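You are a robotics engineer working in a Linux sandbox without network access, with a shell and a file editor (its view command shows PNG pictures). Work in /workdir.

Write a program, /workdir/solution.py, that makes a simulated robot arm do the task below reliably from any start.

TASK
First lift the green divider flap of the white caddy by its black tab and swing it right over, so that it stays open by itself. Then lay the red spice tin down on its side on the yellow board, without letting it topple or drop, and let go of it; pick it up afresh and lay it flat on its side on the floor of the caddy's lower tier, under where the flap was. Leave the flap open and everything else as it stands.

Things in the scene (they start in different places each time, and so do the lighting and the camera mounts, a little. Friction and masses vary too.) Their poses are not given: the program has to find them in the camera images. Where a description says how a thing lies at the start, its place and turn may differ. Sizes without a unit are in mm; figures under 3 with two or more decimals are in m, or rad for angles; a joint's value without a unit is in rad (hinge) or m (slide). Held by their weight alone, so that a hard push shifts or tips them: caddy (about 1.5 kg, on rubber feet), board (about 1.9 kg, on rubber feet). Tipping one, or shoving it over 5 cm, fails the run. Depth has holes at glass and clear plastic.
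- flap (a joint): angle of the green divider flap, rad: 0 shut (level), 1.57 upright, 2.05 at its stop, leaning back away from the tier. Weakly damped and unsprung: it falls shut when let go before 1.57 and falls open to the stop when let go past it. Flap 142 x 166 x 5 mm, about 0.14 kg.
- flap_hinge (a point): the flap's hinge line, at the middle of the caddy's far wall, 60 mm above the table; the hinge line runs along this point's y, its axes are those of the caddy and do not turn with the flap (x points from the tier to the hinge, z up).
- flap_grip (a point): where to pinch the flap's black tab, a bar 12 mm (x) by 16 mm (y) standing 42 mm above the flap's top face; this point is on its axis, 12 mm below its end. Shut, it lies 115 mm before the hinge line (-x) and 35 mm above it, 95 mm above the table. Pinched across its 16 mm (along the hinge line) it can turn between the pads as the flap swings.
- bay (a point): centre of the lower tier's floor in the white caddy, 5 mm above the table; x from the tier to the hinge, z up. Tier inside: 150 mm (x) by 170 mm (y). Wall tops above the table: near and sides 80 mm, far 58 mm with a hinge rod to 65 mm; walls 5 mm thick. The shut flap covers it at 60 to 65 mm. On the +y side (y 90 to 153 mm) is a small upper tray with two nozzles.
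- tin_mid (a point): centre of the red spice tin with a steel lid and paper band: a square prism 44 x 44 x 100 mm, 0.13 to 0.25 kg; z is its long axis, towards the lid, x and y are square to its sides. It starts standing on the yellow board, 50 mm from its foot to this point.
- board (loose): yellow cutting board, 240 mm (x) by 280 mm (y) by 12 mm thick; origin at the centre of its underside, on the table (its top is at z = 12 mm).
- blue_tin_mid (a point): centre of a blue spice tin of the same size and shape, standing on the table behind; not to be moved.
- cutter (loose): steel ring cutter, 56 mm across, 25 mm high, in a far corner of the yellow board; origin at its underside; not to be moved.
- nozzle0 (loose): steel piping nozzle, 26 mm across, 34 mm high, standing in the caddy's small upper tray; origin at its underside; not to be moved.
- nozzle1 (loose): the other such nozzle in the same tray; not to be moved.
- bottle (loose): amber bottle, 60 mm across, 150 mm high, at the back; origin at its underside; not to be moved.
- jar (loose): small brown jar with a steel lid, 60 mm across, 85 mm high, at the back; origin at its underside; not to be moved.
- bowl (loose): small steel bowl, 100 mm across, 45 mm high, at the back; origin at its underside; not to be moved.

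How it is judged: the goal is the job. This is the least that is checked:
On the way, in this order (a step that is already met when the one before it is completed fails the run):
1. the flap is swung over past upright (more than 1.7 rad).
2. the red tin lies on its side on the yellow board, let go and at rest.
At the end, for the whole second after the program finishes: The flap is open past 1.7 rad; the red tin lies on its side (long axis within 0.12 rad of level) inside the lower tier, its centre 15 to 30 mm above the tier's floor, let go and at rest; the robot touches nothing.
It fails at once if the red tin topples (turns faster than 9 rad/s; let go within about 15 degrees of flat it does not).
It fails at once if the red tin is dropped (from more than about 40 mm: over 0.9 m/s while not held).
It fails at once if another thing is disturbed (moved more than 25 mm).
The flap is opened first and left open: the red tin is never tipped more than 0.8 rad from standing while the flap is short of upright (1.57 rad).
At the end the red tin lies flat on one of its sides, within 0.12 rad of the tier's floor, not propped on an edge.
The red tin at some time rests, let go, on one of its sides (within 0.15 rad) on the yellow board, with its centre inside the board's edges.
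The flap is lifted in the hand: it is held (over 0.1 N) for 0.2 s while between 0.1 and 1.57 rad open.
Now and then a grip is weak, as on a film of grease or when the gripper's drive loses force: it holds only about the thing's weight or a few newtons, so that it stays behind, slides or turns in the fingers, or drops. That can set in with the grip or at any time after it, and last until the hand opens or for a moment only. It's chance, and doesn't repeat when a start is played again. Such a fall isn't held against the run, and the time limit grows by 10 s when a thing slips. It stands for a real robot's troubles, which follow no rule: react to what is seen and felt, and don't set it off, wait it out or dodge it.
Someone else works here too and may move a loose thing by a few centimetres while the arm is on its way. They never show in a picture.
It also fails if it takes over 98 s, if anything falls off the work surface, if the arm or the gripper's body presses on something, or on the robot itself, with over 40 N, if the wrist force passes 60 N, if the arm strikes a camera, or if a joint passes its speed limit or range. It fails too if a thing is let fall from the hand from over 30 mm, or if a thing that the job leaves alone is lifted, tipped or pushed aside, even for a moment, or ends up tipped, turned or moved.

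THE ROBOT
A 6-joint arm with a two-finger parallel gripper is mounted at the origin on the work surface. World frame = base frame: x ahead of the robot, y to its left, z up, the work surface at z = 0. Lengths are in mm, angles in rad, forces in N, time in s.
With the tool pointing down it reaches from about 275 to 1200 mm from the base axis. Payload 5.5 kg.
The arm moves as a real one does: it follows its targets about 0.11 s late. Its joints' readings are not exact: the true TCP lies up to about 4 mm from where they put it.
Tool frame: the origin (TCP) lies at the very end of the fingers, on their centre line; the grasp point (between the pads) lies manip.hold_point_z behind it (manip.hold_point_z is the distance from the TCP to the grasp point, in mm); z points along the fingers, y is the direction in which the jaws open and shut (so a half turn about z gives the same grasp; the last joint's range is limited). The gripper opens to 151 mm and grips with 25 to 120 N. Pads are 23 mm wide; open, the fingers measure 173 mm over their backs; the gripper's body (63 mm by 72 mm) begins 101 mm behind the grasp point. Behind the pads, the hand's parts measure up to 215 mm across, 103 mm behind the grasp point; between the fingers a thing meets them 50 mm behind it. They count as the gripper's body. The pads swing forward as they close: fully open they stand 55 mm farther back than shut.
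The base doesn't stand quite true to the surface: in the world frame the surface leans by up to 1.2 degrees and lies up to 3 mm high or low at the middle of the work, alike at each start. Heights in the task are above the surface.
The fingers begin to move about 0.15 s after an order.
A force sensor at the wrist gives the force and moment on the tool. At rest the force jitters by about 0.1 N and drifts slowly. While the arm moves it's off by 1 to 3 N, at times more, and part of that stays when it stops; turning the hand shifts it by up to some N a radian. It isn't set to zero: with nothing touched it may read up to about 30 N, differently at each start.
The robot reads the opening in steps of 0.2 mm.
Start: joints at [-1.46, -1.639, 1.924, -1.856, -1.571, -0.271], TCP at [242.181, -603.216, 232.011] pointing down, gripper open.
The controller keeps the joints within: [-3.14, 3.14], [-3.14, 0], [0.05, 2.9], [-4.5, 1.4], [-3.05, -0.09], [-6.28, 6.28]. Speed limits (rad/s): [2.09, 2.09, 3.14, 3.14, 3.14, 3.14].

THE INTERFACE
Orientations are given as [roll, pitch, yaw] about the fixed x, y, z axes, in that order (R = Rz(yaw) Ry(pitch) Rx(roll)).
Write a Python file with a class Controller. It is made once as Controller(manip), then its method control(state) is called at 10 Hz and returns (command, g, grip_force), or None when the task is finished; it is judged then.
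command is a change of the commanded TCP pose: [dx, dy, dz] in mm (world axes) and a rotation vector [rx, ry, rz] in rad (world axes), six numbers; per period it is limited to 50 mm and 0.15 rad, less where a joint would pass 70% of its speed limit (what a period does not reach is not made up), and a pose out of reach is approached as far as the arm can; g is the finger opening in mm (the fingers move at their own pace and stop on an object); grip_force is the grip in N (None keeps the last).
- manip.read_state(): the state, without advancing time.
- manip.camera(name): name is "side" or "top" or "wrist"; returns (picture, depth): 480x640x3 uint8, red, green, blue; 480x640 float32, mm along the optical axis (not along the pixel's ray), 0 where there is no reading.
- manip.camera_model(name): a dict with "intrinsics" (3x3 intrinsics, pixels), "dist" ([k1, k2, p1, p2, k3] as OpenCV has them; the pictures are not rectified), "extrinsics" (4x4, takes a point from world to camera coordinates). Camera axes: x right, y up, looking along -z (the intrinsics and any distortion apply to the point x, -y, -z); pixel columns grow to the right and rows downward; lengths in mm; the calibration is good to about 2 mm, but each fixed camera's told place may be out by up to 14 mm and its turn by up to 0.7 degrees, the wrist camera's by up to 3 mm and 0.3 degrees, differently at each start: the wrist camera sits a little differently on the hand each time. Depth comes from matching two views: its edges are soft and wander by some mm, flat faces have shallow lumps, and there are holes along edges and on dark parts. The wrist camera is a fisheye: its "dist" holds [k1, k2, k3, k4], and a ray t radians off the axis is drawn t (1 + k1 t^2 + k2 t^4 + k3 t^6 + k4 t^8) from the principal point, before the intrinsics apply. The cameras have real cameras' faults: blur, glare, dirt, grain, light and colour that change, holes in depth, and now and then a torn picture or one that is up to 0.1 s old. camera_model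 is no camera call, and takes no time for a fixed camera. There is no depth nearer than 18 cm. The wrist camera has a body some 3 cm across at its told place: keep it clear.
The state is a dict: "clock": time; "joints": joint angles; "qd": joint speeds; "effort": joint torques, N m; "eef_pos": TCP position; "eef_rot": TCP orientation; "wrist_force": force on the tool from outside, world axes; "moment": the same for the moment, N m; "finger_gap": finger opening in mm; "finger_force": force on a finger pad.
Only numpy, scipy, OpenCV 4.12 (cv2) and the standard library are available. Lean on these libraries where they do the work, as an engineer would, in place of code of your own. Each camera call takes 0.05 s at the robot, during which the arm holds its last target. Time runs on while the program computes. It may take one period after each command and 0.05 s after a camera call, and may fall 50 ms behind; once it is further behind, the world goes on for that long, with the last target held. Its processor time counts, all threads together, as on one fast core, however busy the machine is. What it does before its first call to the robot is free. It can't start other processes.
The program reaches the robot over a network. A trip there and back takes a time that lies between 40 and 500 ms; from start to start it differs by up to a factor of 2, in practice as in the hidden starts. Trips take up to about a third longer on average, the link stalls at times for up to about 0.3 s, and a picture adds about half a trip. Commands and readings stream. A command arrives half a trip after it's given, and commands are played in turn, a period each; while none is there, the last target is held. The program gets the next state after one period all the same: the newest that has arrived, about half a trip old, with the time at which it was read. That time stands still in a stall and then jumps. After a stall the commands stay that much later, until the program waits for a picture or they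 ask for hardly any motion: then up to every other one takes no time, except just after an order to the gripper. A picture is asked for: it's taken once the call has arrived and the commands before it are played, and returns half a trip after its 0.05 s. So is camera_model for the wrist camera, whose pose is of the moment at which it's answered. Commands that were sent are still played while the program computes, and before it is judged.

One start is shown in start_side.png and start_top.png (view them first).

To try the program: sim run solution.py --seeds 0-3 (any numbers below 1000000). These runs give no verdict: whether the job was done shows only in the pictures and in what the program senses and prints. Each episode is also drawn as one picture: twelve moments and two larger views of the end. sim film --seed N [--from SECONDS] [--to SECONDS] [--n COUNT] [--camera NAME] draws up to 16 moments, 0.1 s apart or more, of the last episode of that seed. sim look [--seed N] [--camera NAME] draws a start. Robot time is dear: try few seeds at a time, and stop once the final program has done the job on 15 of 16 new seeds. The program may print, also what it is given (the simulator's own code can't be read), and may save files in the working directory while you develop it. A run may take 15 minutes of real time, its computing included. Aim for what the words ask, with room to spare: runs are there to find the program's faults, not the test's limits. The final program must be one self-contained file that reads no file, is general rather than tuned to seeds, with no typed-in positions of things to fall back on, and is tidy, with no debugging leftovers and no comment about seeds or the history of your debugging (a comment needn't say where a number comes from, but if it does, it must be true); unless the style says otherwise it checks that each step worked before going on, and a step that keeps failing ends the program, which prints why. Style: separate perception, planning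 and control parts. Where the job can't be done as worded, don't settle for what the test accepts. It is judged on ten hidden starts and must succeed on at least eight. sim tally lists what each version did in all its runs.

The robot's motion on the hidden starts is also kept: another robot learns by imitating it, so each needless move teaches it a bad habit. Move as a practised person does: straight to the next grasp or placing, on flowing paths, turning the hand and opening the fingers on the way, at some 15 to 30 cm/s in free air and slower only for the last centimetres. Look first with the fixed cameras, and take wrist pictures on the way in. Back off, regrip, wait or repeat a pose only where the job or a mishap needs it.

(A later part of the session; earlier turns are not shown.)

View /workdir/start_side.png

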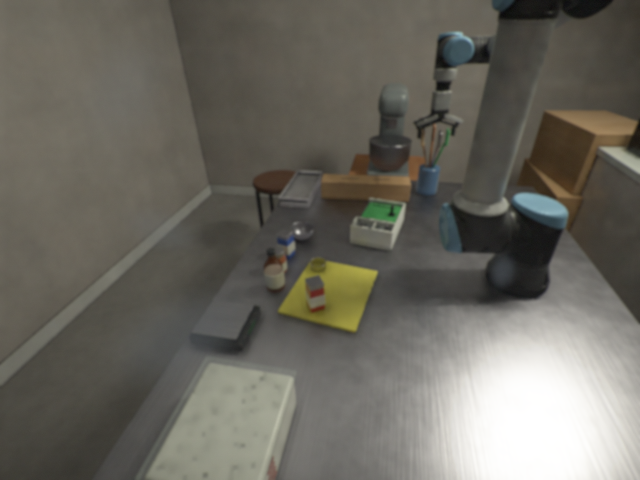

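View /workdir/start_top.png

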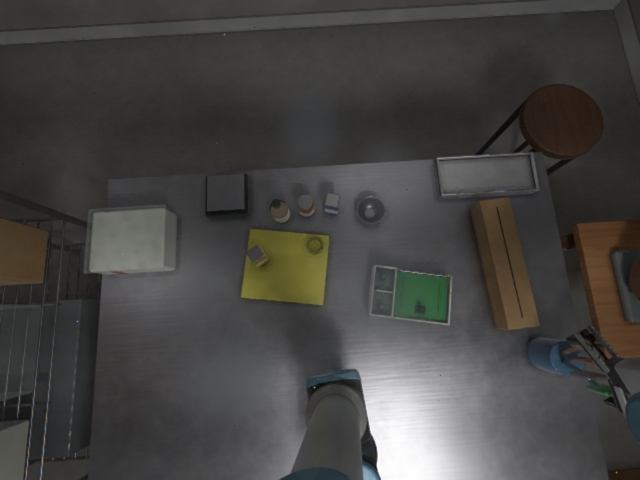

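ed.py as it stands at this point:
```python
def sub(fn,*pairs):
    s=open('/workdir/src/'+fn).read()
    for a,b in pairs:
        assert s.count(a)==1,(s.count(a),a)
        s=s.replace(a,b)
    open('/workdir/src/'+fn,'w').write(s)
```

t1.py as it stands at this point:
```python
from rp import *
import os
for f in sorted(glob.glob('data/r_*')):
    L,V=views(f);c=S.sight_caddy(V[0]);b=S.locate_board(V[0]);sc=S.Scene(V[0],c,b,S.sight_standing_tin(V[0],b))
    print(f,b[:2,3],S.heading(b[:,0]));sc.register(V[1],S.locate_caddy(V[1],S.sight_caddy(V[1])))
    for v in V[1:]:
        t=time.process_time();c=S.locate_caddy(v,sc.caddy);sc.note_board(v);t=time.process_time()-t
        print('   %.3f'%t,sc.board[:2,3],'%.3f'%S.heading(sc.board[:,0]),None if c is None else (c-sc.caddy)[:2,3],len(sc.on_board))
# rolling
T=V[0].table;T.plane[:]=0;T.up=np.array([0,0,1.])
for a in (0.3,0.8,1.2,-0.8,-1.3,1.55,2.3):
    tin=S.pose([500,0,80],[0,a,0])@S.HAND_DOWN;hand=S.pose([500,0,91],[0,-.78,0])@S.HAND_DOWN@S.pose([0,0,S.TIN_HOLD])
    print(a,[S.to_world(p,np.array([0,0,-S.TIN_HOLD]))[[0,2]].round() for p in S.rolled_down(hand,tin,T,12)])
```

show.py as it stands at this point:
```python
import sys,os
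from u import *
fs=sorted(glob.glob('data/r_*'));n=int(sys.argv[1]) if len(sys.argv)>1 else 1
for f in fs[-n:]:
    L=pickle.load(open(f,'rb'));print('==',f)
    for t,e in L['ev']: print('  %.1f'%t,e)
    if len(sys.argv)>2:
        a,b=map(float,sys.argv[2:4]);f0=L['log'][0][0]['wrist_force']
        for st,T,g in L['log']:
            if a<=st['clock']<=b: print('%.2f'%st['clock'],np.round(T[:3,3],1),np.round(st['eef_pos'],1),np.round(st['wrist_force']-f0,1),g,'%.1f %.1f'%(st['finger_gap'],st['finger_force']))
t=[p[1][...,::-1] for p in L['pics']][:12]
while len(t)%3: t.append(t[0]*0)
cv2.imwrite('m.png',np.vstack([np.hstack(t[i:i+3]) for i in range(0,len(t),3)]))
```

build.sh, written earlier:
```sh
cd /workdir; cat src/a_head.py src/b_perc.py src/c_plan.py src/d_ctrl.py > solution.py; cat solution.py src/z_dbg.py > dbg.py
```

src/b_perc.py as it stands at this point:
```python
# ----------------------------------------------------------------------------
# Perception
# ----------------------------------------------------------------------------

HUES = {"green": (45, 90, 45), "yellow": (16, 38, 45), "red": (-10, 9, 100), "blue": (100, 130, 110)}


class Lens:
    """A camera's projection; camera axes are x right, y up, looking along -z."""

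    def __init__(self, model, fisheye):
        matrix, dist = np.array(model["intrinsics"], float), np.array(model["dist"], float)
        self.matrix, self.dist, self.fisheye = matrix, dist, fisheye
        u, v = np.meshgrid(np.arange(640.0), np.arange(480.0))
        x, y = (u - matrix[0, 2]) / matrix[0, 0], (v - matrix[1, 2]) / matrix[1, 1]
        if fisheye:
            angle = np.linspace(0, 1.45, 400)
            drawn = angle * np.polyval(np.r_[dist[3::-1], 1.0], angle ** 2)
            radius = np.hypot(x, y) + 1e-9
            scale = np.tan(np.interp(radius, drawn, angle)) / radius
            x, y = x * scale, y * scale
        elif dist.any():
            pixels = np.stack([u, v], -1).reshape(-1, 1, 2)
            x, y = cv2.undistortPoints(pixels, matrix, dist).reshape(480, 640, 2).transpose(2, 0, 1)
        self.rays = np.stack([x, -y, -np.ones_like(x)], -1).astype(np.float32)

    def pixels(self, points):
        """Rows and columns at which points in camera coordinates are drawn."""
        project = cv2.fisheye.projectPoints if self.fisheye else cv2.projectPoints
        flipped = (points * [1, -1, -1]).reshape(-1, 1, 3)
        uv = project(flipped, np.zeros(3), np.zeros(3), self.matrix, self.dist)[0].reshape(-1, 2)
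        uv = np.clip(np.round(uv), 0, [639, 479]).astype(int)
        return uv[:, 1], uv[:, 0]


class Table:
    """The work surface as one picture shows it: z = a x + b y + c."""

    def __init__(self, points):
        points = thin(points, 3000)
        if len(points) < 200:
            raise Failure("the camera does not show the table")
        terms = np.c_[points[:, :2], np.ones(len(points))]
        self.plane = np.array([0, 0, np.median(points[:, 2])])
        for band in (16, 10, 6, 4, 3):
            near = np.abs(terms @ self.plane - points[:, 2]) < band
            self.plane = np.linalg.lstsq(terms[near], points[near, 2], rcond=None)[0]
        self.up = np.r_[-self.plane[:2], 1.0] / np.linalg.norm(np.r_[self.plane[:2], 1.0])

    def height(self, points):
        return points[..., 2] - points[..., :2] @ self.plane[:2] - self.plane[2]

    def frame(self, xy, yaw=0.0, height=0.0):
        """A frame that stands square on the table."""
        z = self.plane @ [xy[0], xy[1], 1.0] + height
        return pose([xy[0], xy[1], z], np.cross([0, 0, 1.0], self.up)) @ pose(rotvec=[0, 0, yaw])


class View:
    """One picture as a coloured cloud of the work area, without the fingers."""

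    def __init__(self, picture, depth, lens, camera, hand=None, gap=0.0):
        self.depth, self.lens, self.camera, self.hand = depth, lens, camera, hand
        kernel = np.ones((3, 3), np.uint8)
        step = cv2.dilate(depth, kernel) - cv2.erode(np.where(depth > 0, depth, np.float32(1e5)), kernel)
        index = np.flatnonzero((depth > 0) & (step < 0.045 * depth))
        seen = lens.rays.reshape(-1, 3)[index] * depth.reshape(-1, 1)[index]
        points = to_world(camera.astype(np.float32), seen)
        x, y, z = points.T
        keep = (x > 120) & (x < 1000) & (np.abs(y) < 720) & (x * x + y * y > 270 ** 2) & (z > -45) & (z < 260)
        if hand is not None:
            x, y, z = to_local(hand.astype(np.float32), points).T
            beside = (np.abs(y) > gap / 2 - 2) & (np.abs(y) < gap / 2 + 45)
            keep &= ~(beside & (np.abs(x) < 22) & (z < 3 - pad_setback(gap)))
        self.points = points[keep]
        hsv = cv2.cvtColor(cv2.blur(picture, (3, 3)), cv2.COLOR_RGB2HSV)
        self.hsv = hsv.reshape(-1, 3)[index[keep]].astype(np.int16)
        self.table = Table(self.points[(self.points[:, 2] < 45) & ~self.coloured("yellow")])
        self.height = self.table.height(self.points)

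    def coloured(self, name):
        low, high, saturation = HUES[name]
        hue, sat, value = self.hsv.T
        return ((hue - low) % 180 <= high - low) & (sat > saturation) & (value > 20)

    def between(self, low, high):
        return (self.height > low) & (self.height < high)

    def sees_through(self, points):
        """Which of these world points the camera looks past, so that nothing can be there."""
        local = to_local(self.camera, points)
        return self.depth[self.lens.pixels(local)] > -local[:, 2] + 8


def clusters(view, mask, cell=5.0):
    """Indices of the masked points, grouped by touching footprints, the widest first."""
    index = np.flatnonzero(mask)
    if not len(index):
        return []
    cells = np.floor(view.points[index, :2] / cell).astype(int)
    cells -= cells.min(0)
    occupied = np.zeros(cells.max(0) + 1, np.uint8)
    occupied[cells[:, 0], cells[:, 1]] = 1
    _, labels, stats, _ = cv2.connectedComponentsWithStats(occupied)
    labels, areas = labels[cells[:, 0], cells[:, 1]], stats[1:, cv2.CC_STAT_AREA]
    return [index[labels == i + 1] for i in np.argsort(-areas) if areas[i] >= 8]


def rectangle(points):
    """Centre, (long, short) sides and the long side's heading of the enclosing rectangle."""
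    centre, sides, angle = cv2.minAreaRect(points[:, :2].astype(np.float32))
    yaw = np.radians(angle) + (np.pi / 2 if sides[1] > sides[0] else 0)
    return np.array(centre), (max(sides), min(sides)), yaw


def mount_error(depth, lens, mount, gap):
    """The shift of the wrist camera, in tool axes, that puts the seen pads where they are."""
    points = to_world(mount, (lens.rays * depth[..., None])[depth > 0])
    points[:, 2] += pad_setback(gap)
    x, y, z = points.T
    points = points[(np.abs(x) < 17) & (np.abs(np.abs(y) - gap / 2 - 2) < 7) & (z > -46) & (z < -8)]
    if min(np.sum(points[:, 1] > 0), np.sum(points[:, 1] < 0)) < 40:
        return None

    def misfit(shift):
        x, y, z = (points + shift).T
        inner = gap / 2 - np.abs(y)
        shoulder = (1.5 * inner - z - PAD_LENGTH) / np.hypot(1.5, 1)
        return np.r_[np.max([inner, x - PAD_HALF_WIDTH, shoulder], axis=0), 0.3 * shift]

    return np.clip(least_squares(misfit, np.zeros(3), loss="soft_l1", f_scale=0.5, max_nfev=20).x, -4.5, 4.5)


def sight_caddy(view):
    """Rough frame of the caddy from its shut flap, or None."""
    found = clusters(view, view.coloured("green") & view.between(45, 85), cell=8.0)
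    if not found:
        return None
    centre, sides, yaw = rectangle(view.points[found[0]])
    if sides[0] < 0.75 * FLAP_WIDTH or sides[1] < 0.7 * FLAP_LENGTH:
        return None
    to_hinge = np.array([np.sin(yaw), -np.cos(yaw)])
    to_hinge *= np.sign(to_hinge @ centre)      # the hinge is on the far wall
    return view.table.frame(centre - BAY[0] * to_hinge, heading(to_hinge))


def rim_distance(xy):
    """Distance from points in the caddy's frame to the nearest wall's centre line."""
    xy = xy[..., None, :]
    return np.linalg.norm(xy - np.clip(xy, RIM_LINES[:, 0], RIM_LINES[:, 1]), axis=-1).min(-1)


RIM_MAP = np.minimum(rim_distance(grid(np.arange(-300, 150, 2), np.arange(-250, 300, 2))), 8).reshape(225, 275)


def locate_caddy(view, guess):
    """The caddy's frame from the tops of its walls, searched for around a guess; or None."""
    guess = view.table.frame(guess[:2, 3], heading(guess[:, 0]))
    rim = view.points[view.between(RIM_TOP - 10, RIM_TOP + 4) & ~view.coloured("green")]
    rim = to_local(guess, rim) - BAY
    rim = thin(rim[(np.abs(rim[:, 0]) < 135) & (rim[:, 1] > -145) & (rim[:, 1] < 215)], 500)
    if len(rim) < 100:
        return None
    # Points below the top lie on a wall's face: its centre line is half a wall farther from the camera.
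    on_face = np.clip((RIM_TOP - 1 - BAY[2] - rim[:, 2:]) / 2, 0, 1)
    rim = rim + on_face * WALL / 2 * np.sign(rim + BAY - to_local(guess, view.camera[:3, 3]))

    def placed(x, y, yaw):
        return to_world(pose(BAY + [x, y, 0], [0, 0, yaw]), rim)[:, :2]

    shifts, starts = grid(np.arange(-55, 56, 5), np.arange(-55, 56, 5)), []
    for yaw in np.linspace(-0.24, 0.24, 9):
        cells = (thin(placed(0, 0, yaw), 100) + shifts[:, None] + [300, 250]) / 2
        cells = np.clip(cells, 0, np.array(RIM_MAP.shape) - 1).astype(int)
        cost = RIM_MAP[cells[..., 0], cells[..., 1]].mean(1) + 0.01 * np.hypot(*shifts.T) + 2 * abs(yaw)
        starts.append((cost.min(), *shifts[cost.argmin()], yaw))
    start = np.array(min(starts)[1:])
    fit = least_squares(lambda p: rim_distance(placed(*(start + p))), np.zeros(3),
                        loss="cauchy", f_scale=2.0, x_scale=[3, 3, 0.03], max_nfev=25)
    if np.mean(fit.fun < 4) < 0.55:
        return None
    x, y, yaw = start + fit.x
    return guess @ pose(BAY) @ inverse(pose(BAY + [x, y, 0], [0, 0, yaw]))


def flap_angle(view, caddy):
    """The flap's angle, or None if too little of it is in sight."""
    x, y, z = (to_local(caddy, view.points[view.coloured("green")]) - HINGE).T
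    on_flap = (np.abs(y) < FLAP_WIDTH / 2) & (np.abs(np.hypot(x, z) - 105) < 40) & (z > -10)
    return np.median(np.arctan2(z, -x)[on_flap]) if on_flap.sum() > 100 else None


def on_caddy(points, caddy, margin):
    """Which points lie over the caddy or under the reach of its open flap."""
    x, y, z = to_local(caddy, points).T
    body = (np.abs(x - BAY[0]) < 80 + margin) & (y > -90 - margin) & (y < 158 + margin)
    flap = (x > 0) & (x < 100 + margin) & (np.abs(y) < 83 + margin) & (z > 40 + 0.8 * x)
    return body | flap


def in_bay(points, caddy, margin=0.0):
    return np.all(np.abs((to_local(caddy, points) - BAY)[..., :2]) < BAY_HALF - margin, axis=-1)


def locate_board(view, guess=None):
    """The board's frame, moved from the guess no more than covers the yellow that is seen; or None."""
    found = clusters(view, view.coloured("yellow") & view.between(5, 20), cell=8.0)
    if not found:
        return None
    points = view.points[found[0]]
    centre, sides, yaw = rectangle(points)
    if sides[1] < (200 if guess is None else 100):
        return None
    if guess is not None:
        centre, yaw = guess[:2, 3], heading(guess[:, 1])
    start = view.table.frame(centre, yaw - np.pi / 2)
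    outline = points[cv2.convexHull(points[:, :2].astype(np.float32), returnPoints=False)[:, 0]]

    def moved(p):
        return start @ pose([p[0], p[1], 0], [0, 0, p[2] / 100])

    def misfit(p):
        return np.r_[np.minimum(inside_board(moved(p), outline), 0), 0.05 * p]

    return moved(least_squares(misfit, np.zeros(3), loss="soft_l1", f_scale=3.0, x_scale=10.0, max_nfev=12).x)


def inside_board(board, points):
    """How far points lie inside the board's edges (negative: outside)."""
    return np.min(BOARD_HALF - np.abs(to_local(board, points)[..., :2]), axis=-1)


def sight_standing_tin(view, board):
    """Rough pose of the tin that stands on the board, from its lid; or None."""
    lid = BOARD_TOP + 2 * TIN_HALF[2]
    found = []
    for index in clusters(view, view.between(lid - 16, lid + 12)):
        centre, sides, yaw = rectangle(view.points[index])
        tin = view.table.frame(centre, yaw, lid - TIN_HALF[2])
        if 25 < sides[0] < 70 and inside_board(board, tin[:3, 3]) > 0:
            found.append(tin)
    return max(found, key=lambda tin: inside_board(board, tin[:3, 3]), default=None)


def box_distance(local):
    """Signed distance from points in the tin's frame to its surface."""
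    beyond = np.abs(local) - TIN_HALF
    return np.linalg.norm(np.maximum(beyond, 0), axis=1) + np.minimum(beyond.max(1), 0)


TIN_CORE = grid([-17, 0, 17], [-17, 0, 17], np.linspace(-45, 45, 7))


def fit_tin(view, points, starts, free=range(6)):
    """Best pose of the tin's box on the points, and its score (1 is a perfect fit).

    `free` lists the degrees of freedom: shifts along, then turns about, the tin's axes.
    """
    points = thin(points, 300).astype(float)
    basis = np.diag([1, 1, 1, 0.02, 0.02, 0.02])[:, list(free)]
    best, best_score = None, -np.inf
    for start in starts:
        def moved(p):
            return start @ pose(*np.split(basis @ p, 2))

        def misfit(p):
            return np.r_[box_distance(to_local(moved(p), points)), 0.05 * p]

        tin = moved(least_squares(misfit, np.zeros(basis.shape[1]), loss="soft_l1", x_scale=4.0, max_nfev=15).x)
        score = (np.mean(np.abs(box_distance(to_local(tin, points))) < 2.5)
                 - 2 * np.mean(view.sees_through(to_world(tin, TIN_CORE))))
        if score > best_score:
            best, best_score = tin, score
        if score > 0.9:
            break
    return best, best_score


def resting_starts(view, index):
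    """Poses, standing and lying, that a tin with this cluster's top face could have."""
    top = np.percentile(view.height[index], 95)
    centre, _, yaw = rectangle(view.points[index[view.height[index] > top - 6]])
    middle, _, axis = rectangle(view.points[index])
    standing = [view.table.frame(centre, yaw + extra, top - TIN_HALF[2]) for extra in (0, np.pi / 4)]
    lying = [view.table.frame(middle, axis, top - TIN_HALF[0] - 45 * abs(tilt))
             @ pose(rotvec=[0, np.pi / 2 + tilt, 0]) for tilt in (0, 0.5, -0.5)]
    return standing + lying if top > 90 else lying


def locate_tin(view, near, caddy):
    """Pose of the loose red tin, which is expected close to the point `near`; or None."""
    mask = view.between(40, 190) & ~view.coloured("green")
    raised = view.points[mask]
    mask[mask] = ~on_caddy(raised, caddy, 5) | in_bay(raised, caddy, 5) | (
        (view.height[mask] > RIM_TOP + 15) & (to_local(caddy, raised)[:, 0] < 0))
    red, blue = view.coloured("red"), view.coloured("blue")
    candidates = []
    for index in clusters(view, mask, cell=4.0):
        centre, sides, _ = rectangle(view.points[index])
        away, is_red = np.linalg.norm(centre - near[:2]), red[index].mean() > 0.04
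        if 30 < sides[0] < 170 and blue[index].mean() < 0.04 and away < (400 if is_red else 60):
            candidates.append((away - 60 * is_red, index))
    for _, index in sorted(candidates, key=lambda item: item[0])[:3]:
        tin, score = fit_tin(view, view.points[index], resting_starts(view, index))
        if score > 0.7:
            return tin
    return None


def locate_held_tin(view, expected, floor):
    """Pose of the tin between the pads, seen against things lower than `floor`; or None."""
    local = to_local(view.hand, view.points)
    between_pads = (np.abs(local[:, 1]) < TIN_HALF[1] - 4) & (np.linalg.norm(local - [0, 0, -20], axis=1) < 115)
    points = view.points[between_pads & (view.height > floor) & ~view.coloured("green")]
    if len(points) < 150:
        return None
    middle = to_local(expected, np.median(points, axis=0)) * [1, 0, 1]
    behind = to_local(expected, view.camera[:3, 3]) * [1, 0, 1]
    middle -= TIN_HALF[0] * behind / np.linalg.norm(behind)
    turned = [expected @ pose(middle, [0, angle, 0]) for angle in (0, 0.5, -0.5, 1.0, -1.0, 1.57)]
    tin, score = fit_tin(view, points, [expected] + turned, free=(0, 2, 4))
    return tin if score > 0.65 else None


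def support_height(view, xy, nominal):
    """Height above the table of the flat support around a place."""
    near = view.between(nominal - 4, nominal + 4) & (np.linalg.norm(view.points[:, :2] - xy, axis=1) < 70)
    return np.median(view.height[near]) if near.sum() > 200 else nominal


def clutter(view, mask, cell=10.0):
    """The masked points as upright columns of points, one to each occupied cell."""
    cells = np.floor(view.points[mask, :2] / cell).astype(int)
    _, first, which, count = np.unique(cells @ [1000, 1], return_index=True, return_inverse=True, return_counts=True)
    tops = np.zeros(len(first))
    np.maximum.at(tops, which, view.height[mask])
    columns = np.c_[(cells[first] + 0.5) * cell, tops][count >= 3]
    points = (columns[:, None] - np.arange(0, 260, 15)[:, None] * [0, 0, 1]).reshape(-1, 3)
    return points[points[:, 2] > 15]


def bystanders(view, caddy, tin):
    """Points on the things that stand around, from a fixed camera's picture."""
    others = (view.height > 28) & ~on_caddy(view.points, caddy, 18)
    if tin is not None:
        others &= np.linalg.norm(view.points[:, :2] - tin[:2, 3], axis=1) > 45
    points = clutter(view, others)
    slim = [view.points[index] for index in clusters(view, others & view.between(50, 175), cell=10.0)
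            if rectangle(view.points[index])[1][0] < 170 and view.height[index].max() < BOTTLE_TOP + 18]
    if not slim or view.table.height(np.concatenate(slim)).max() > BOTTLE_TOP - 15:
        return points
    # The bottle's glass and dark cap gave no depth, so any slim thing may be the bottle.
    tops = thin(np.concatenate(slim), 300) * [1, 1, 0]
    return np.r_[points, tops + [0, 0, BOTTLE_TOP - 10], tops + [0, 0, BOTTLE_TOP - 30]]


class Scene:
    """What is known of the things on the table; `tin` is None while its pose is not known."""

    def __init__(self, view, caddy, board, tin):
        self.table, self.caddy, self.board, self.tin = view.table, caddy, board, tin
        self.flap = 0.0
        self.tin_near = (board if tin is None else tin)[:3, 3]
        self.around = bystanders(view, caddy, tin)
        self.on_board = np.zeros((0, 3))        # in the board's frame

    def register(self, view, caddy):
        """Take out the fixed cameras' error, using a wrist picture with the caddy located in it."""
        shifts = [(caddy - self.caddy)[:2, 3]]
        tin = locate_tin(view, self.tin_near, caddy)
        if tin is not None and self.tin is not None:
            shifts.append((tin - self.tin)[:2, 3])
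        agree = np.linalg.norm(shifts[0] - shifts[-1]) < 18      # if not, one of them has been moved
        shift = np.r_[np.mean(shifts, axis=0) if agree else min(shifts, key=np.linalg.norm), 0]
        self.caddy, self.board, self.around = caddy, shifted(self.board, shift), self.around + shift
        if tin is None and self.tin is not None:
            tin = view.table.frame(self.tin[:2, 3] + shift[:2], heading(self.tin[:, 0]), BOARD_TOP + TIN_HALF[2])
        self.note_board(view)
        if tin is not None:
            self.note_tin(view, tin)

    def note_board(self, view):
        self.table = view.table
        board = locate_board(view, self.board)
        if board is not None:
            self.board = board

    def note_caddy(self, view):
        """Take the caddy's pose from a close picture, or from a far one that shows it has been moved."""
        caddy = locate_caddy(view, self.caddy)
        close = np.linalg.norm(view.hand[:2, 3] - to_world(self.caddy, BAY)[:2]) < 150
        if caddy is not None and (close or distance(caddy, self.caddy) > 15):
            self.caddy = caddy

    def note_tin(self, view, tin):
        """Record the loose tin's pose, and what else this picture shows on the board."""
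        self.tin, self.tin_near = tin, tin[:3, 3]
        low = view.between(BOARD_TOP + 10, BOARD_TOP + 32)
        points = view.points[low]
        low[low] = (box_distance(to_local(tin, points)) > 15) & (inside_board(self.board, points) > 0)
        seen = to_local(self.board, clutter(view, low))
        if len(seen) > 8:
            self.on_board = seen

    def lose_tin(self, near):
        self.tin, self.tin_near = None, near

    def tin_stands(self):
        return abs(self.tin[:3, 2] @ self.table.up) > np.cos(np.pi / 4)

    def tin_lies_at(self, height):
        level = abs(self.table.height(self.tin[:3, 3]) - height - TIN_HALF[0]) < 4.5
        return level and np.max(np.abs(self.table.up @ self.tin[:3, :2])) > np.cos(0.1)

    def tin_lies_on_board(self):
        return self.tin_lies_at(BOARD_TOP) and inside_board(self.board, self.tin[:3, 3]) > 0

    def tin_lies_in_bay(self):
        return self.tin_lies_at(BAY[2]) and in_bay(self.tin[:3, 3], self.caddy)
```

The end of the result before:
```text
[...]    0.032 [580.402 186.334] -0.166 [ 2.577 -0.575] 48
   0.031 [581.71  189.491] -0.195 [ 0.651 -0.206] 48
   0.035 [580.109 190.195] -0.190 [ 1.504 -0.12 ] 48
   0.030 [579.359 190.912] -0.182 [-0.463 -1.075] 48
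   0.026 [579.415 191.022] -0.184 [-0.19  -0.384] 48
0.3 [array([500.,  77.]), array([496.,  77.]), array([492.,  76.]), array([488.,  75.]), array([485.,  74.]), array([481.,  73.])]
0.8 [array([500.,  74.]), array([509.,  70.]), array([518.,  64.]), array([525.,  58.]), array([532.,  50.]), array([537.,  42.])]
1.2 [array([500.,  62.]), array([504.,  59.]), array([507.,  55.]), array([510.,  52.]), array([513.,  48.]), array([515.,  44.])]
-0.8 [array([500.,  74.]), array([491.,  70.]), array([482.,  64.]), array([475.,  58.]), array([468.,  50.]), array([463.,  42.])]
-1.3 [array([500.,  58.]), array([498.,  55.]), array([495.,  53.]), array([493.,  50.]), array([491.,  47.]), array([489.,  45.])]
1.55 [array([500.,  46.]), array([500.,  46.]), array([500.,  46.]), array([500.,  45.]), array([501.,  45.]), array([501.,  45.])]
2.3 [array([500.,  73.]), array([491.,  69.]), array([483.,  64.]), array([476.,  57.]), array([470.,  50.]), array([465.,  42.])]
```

```bash
cd /workdir; python3 - <<'E'
from ed import sub
sub('b_perc.py',("    outline = points[cv2.convexHull(points[:, :2].astype(np.float32), returnPoints=False)[:, 0]]\n","    points = thin(points, 2000).astype(float)\n"),
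("inside_board(moved(p), outline)","inside_board(moved(p), points)"))
E
sh build.sh; OMP_NUM_THREADS=1 python3 t1.py | sed -n 15,21p
cat > src/inj.py <<'E'
_I={'grip':0,'n':0,'on':False}
def INJECT(s,st,r):
    c,g,f=r
    if g==0 and st['finger_force']>15 and not _I['on']: _I['on']=True;_I['grip']+=1;_I['n']=0
    if g>0: _I['on']=False
    if _I['on']:
        _I['n']+=1
        for k,a,b,gg in PLAN:
            if _I['grip']==k and a<=_I['n']<b: g=gg
    return c,g,f
E
(cat dbg.py src/inj.py; echo "PLAN=[(1,7,10,24.),(3,6,999,43.9)]") > inj1.py
(cat dbg.py src/inj.py; echo "PLAN=[(2,1,9,45.),(4,4,7,56.)]") > inj2.py
sim run inj1.py --seeds 6; sim run inj2.py --seeds 7; python3 show.py 2 | grep -v -e mount -e _board
```

```text
data/r_1799220538_5252.pkl [562.493 311.381] 0.1330984665263619
   0.032 [553.8   285.442] 0.133 [-0.306 -0.239] 42
   0.040 [557.688 285.987] 0.135 [ 2.872 -0.729] 42
   0.043 [565.366 277.405] 0.052 [ 0.896 -1.409] 42
   0.041 [555.855 284.231] 0.139 [ 2.323 -0.666] 42
   0.034 [552.133 285.98 ] 0.132 [-1.113 -0.791] 42
   0.031 [551.432 286.139] 0.131 [-0.742 -0.436] 42
seed 6: ran (31.73 s, 0.48 s of it while the program computed)
  peaks (forces smoothed over 0.04 s; joint_speed as a share of its limit): {'wrist_N': 12.64, 'joint_speed': 0.46}
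  printed:
    6.7 the tab was not held: looking at the flap again
    30.2 done: the flap is open and the tin lies in the lower tier
    /workdir/data/r_1799220790_10693.pkl
seed 6 drawn, picture: /workdir/pics/film_20_6.png
1 run
seed 7: stopped at 15.90 s: the force at the wrist passed 60 N (15.9 s, 0.23 s of it while the program computed)
  peaks (forces smoothed over 0.04 s; joint_speed as a share of its limit): {'wrist_N': 60.6, 'joint_speed': 0.41}
seed 7 drawn, picture: /workdir/pics/film_21_7.png
1 run
== data/r_1799220568_6700.pkl
  2.5 locate_caddy [ 497.86 -250.27   -0.96] -0.130
  2.5 flap_angle 0.06
  2.5 fit_tin [526.98 172.92  62.4 ] z[-0.04 -0.    1.  ] score 0.87
  9.1 flap_angle 2.14
  9.1 fit_tin [527.83 172.31  63.58] z[-0.01  0.02  1.  ] score 1.00
  13.1 flap_angle 2.04
  13.1 fit_tin [554.04 186.79  66.7 ] z[-0.78  0.63 -0.  ] score 1.00
  13.1 locate_held_tin d[-0.34  0.    0.78] turn 0.001
  13.1 support_height 12.3
  14.9 touch at -0.4 F [-2.69  0.26  8.48]
  16.6 flap_angle None
  16.6 fit_tin [553.42 188.19  35.6 ] z[-0.81  0.59 -0.01] score 1.00
  20.9 locate_caddy [ 499.45 -253.66   -1.07] -0.114
  20.9 flap_angle 2.03
  20.9 fit_tin [ 425.52 -240.89  123.95] z[-0.99  0.13 -0.01] score 1.00
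  20.9 locate_held_tin d[ 0.28 -0.    0.33] turn 0.001
  20.9 support_height 5.3
  23.0 touch at -0.2 F [-2.85  3.34 12.94]
  24.2 locate_caddy [ 497.5  -254.2    -0.91] -0.126
  24.2 flap_angle 2.05
  24.2 fit_tin [ 426.81 -247.69   25.86] z[-0.99  0.17 -0.01] score 1.00
  24.2 done: the flap is open and the tin lies in the lower tier
== data/r_1799220790_10693.pkl
  4.4 locate_caddy [527.43 255.21   2.27] -0.070
  4.4 flap_angle 0.05
  4.4 fit_tin [ 504.27 -136.62   63.13] z[ 0.01 -0.01  1.  ] score 0.98
  6.7 the tab was not held: looking at the flap again
  8.3 locate_caddy [527.27 254.32   2.59] -0.069
  8.3 flap_angle 0.05
  15.1 locate_caddy [524.7  258.01   3.03] -0.026
  15.1 flap_angle None
  15.1 fit_tin [ 504.87 -138.64   63.61] z[-0.01 -0.01  1.  ] score 1.00
  19.3 locate_caddy [525.17 252.03   0.92] -0.072
  19.3 flap_angle 2.04
  19.3 fit_tin [495.52 -93.17  67.22] z[-0.67 -0.74  0.  ] score 1.00
  19.3 locate_held_tin d[0.17 0.   0.99] turn 0.007
  19.3 support_height 12.2
  21.1 touch at -0.4 F [-2.09  0.73  6.2 ]
  22.7 locate_caddy [524.   252.73   0.6 ] -0.056
  22.7 flap_angle None
  22.7 fit_tin [492.56 -93.71  34.36] z[0.67 0.75 0.01] score 1.00
  26.5 locate_caddy [526.78 253.51   2.14] -0.073
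  26.5 flap_angle 2.06
  26.5 fit_tin [455.31 259.14 127.28] z[ 1.   -0.07  0.01] score 0.99
  26.5 locate_held_tin d[ 0.61 -0.    0.59] turn 0.004
  26.5 support_height 5.3
  28.9 touch at -0.9 F [-4.79 -0.67 14.02]
  30.2 locate_caddy [527.51 253.73   1.82] -0.065
  30.2 flap_angle 2.05
  30.2 fit_tin [454.36 258.28  28.43] z[-1.    0.02 -0.01] score 1.00
  30.2 done: the flap is open and the tin lies in the lower tier
```

```bash
cd /workdir; sim film --seed 7 --from 11.4 --to 15.9 --n 16 --camera wrist;  sim film --seed 7 --from 12 --to 15.9 --n 8 --camera side; python3 show.py 1 17 21.5 | tail -45
```

```text
picture: /workdir/pics/part_0_7.png
picture: /workdir/pics/part_1_7.png
  30.2 fit_tin [454.36 258.28  28.43] z[-1.    0.02 -0.01] score 1.00
  30.2 done: the flap is open and the tin lies in the lower tier
17.05 [ 499.8 -144.1   65.1] [ 499.9 -144.1   56.4] [-2.5 -2.4  0.5] 0.0 43.5 25.5
17.05 [ 499.8 -143.6   72.6] [ 499.9 -144.1   56.4] [-2.5 -2.4  0.5] 0.0 43.5 25.5
17.27 [ 499.8 -142.2   78.6] [ 499.9 -144.    59. ] [-2.6 -1.6 -0.5] 0.0 43.5 25.6
17.38 [ 499.8 -139.6   81.2] [ 499.6 -144.    61.7] [-2.6 -1.3 -1.5] 43.9 43.5 25.6
17.48 [ 499.8 -136.1   80.7] [ 499.6 -143.7   67.6] [-1.5 -1.4 -1.6] 43.9 43.5 25.6
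17.58 [ 499.8 -132.2   79.1] [ 499.7 -142.9   74.1] [-1.4 -1.7 -1.7] 43.9 43.5 25.6
17.68 [ 499.8 -128.2   77.4] [ 499.5 -141.2   78.3] [-3.1 -1.7 -1.9] 43.9 43.5 25.6
17.78 [ 499.8 -124.3   75.7] [ 499.3 -138.1   80. ] [-1.7 -1.3 -0.6] 43.9 43.5 25.6
17.88 [ 499.8 -120.4   74.1] [ 499.  -134.5   79.3] [-1.6 -1.7 -0.2] 43.9 43.5 25.6
17.98 [ 499.8 -116.4   72.4] [ 498.8 -131.    77.9] [-3.1 -2.5 -0.5] 43.9 43.7 12.2
18.07 [ 499.8 -112.5   70.7] [ 498.8 -127.1   76.2] [-2.4 -2.6 -0.4] 43.9 44.0 6.9
18.18 [ 499.8 -108.6   69. ] [ 498.8 -122.8   74.4] [-1.9 -2.4 -0.8] 43.9 44.0 6.9
18.27 [ 499.9 -104.7   67.3] [ 498.7 -119.1   72.7] [-2.6 -2.2 -1.6] 43.9 44.0 6.9
18.38 [ 499.9 -100.7   65.7] [ 498.7 -114.8   70.9] [-2.9 -2.2 -1.8] 43.9 44.0 6.9
18.48 [499.9 -96.8  64. ] [ 498.7 -110.8   69.1] [-2.7 -2.2 -1.5] 43.9 44.0 6.9
18.57 [499.9 -93.2  62.4] [ 498.7 -107.    67.5] [-2.3 -1.7 -2.2] 43.9 44.0 6.9
18.68 [499.9 -90.5  61.3] [ 498.7 -102.6   65.5] [-2.4 -2.3 -1.3] 43.9 44.0 6.9
18.78 [499.9 -88.9  60.6] [498.7 -98.5  63.8] [-2.3 -1.7 -1.1] 43.9 44.0 6.9
18.88 [499.9 -88.4  60.4] [498.8 -94.7  62.2] [-3.4 -1.9 -2.4] 43.9 44.0 6.9
18.98 [499.9 -88.4  60.4] [499.  -91.9  61.1] [-2.8 -1.8 -2.2] 43.9 44.0 6.9
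19.08 [499.9 -88.4  60.4] [499.4 -89.8  60.4] [-3.3 -1.9 -2.7] 43.9 44.0 6.9
19.18 [499.9 -88.4  60.4] [499.6 -88.8  60.1] [-2.9 -1.4 -2.8] 43.9 44.0 6.9
19.28 [499.9 -88.4  59.4] [499.7 -88.5  60.2] [-2.1 -1.3 -2.7] 43.9 44.0 6.9
19.58 [499.8 -88.4  55.6] [499.8 -88.3  60.2] [-2.  -1.4 -2.3] 43.9 44.0 6.9
19.69 [499.7 -88.4  49.2] [499.8 -88.3  59.8] [-2.1 -1.  -1.8] 43.9 44.0 6.9
19.78 [499.7 -88.4  41.5] [499.8 -88.4  58. ] [-1.6 -1.1 -2.1] 43.9 44.0 6.9
19.89 [499.7 -88.4  35.1] [499.8 -88.5  53.1] [-2.3 -1.1 -2. ] 43.9 44.0 6.9
19.99 [499.7 -88.4  31. ] [499.7 -88.5  46.4] [-2.1 -0.9 -1.9] 43.9 44.0 6.9
20.09 [499.7 -88.4  28.8] [499.6 -88.4  39.3] [-2.1 -1.4 -2.6] 43.9 44.0 6.9
20.15 [499.7 -88.4  27.7] [499.6 -88.3  35.9] [-2.  -0.5 -2.3] 43.9 44.0 6.9
20.15 [499.7 -88.4  27.4] [499.6 -88.3  35.9] [-2.  -0.5 -2.3] 43.9 44.0 6.9
20.39 [499.7 -88.4  27.4] [499.6 -88.2  29. ] [-2.4 -1.  -2.6] 43.9 44.0 6.9
20.49 [499.7 -88.4  27.4] [499.7 -88.3  28.4] [-2.3 -0.8 -2. ] 43.9 44.0 6.9
20.58 [499.7 -88.4  27. ] [499.7 -88.3  27.7] [-2.2 -1.1 -2. ] 43.9 44.0 6.9
20.69 [499.7 -88.4  26.6] [499.7 -88.3  27.3] [-2.  -1.3 -2.5] 43.9 44.0 6.9
20.78 [499.7 -88.4  26.3] [499.7 -88.3  27.1] [-2.2 -1.2 -2. ] 43.9 44.0 6.9
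20.89 [499.8 -88.4  26. ] [499.7 -88.3  26.8] [-2.3 -1.3 -2.3] 43.9 44.0 6.9
20.99 [499.7 -88.4  26.7] [499.8 -88.4  26.6] [-4.4 -0.2  4.9] 43.9 44.0 7.1
21.09 [499.7 -88.4  26.7] [499.9 -88.4  26.4] [-3.8 -0.6  4.1] 74.0 44.0 5.1
21.18 [499.7 -88.4  26.7] [499.9 -88.4  26.3] [-1.6 -1.1 -0.5] 74.0 44.0 3.9
21.28 [499.7 -88.4  26.7] [499.7 -88.3  26.5] [-2.  -1.2 -2.3] 74.0 44.0 3.8
21.38 [499.7 -88.4  26.9] [499.8 -88.4  26.7] [-1.8 -1.3 -0.4] 74.0 52.8 0.0
21.48 [499.6 -88.6  28.1] [499.8 -88.4  26.7] [-2.2 -1.2 -0.2] 74.0 68.8 0.0
```

View /workdir/pics/part_0_7.png

View /workdir/pics/part_1_7.png

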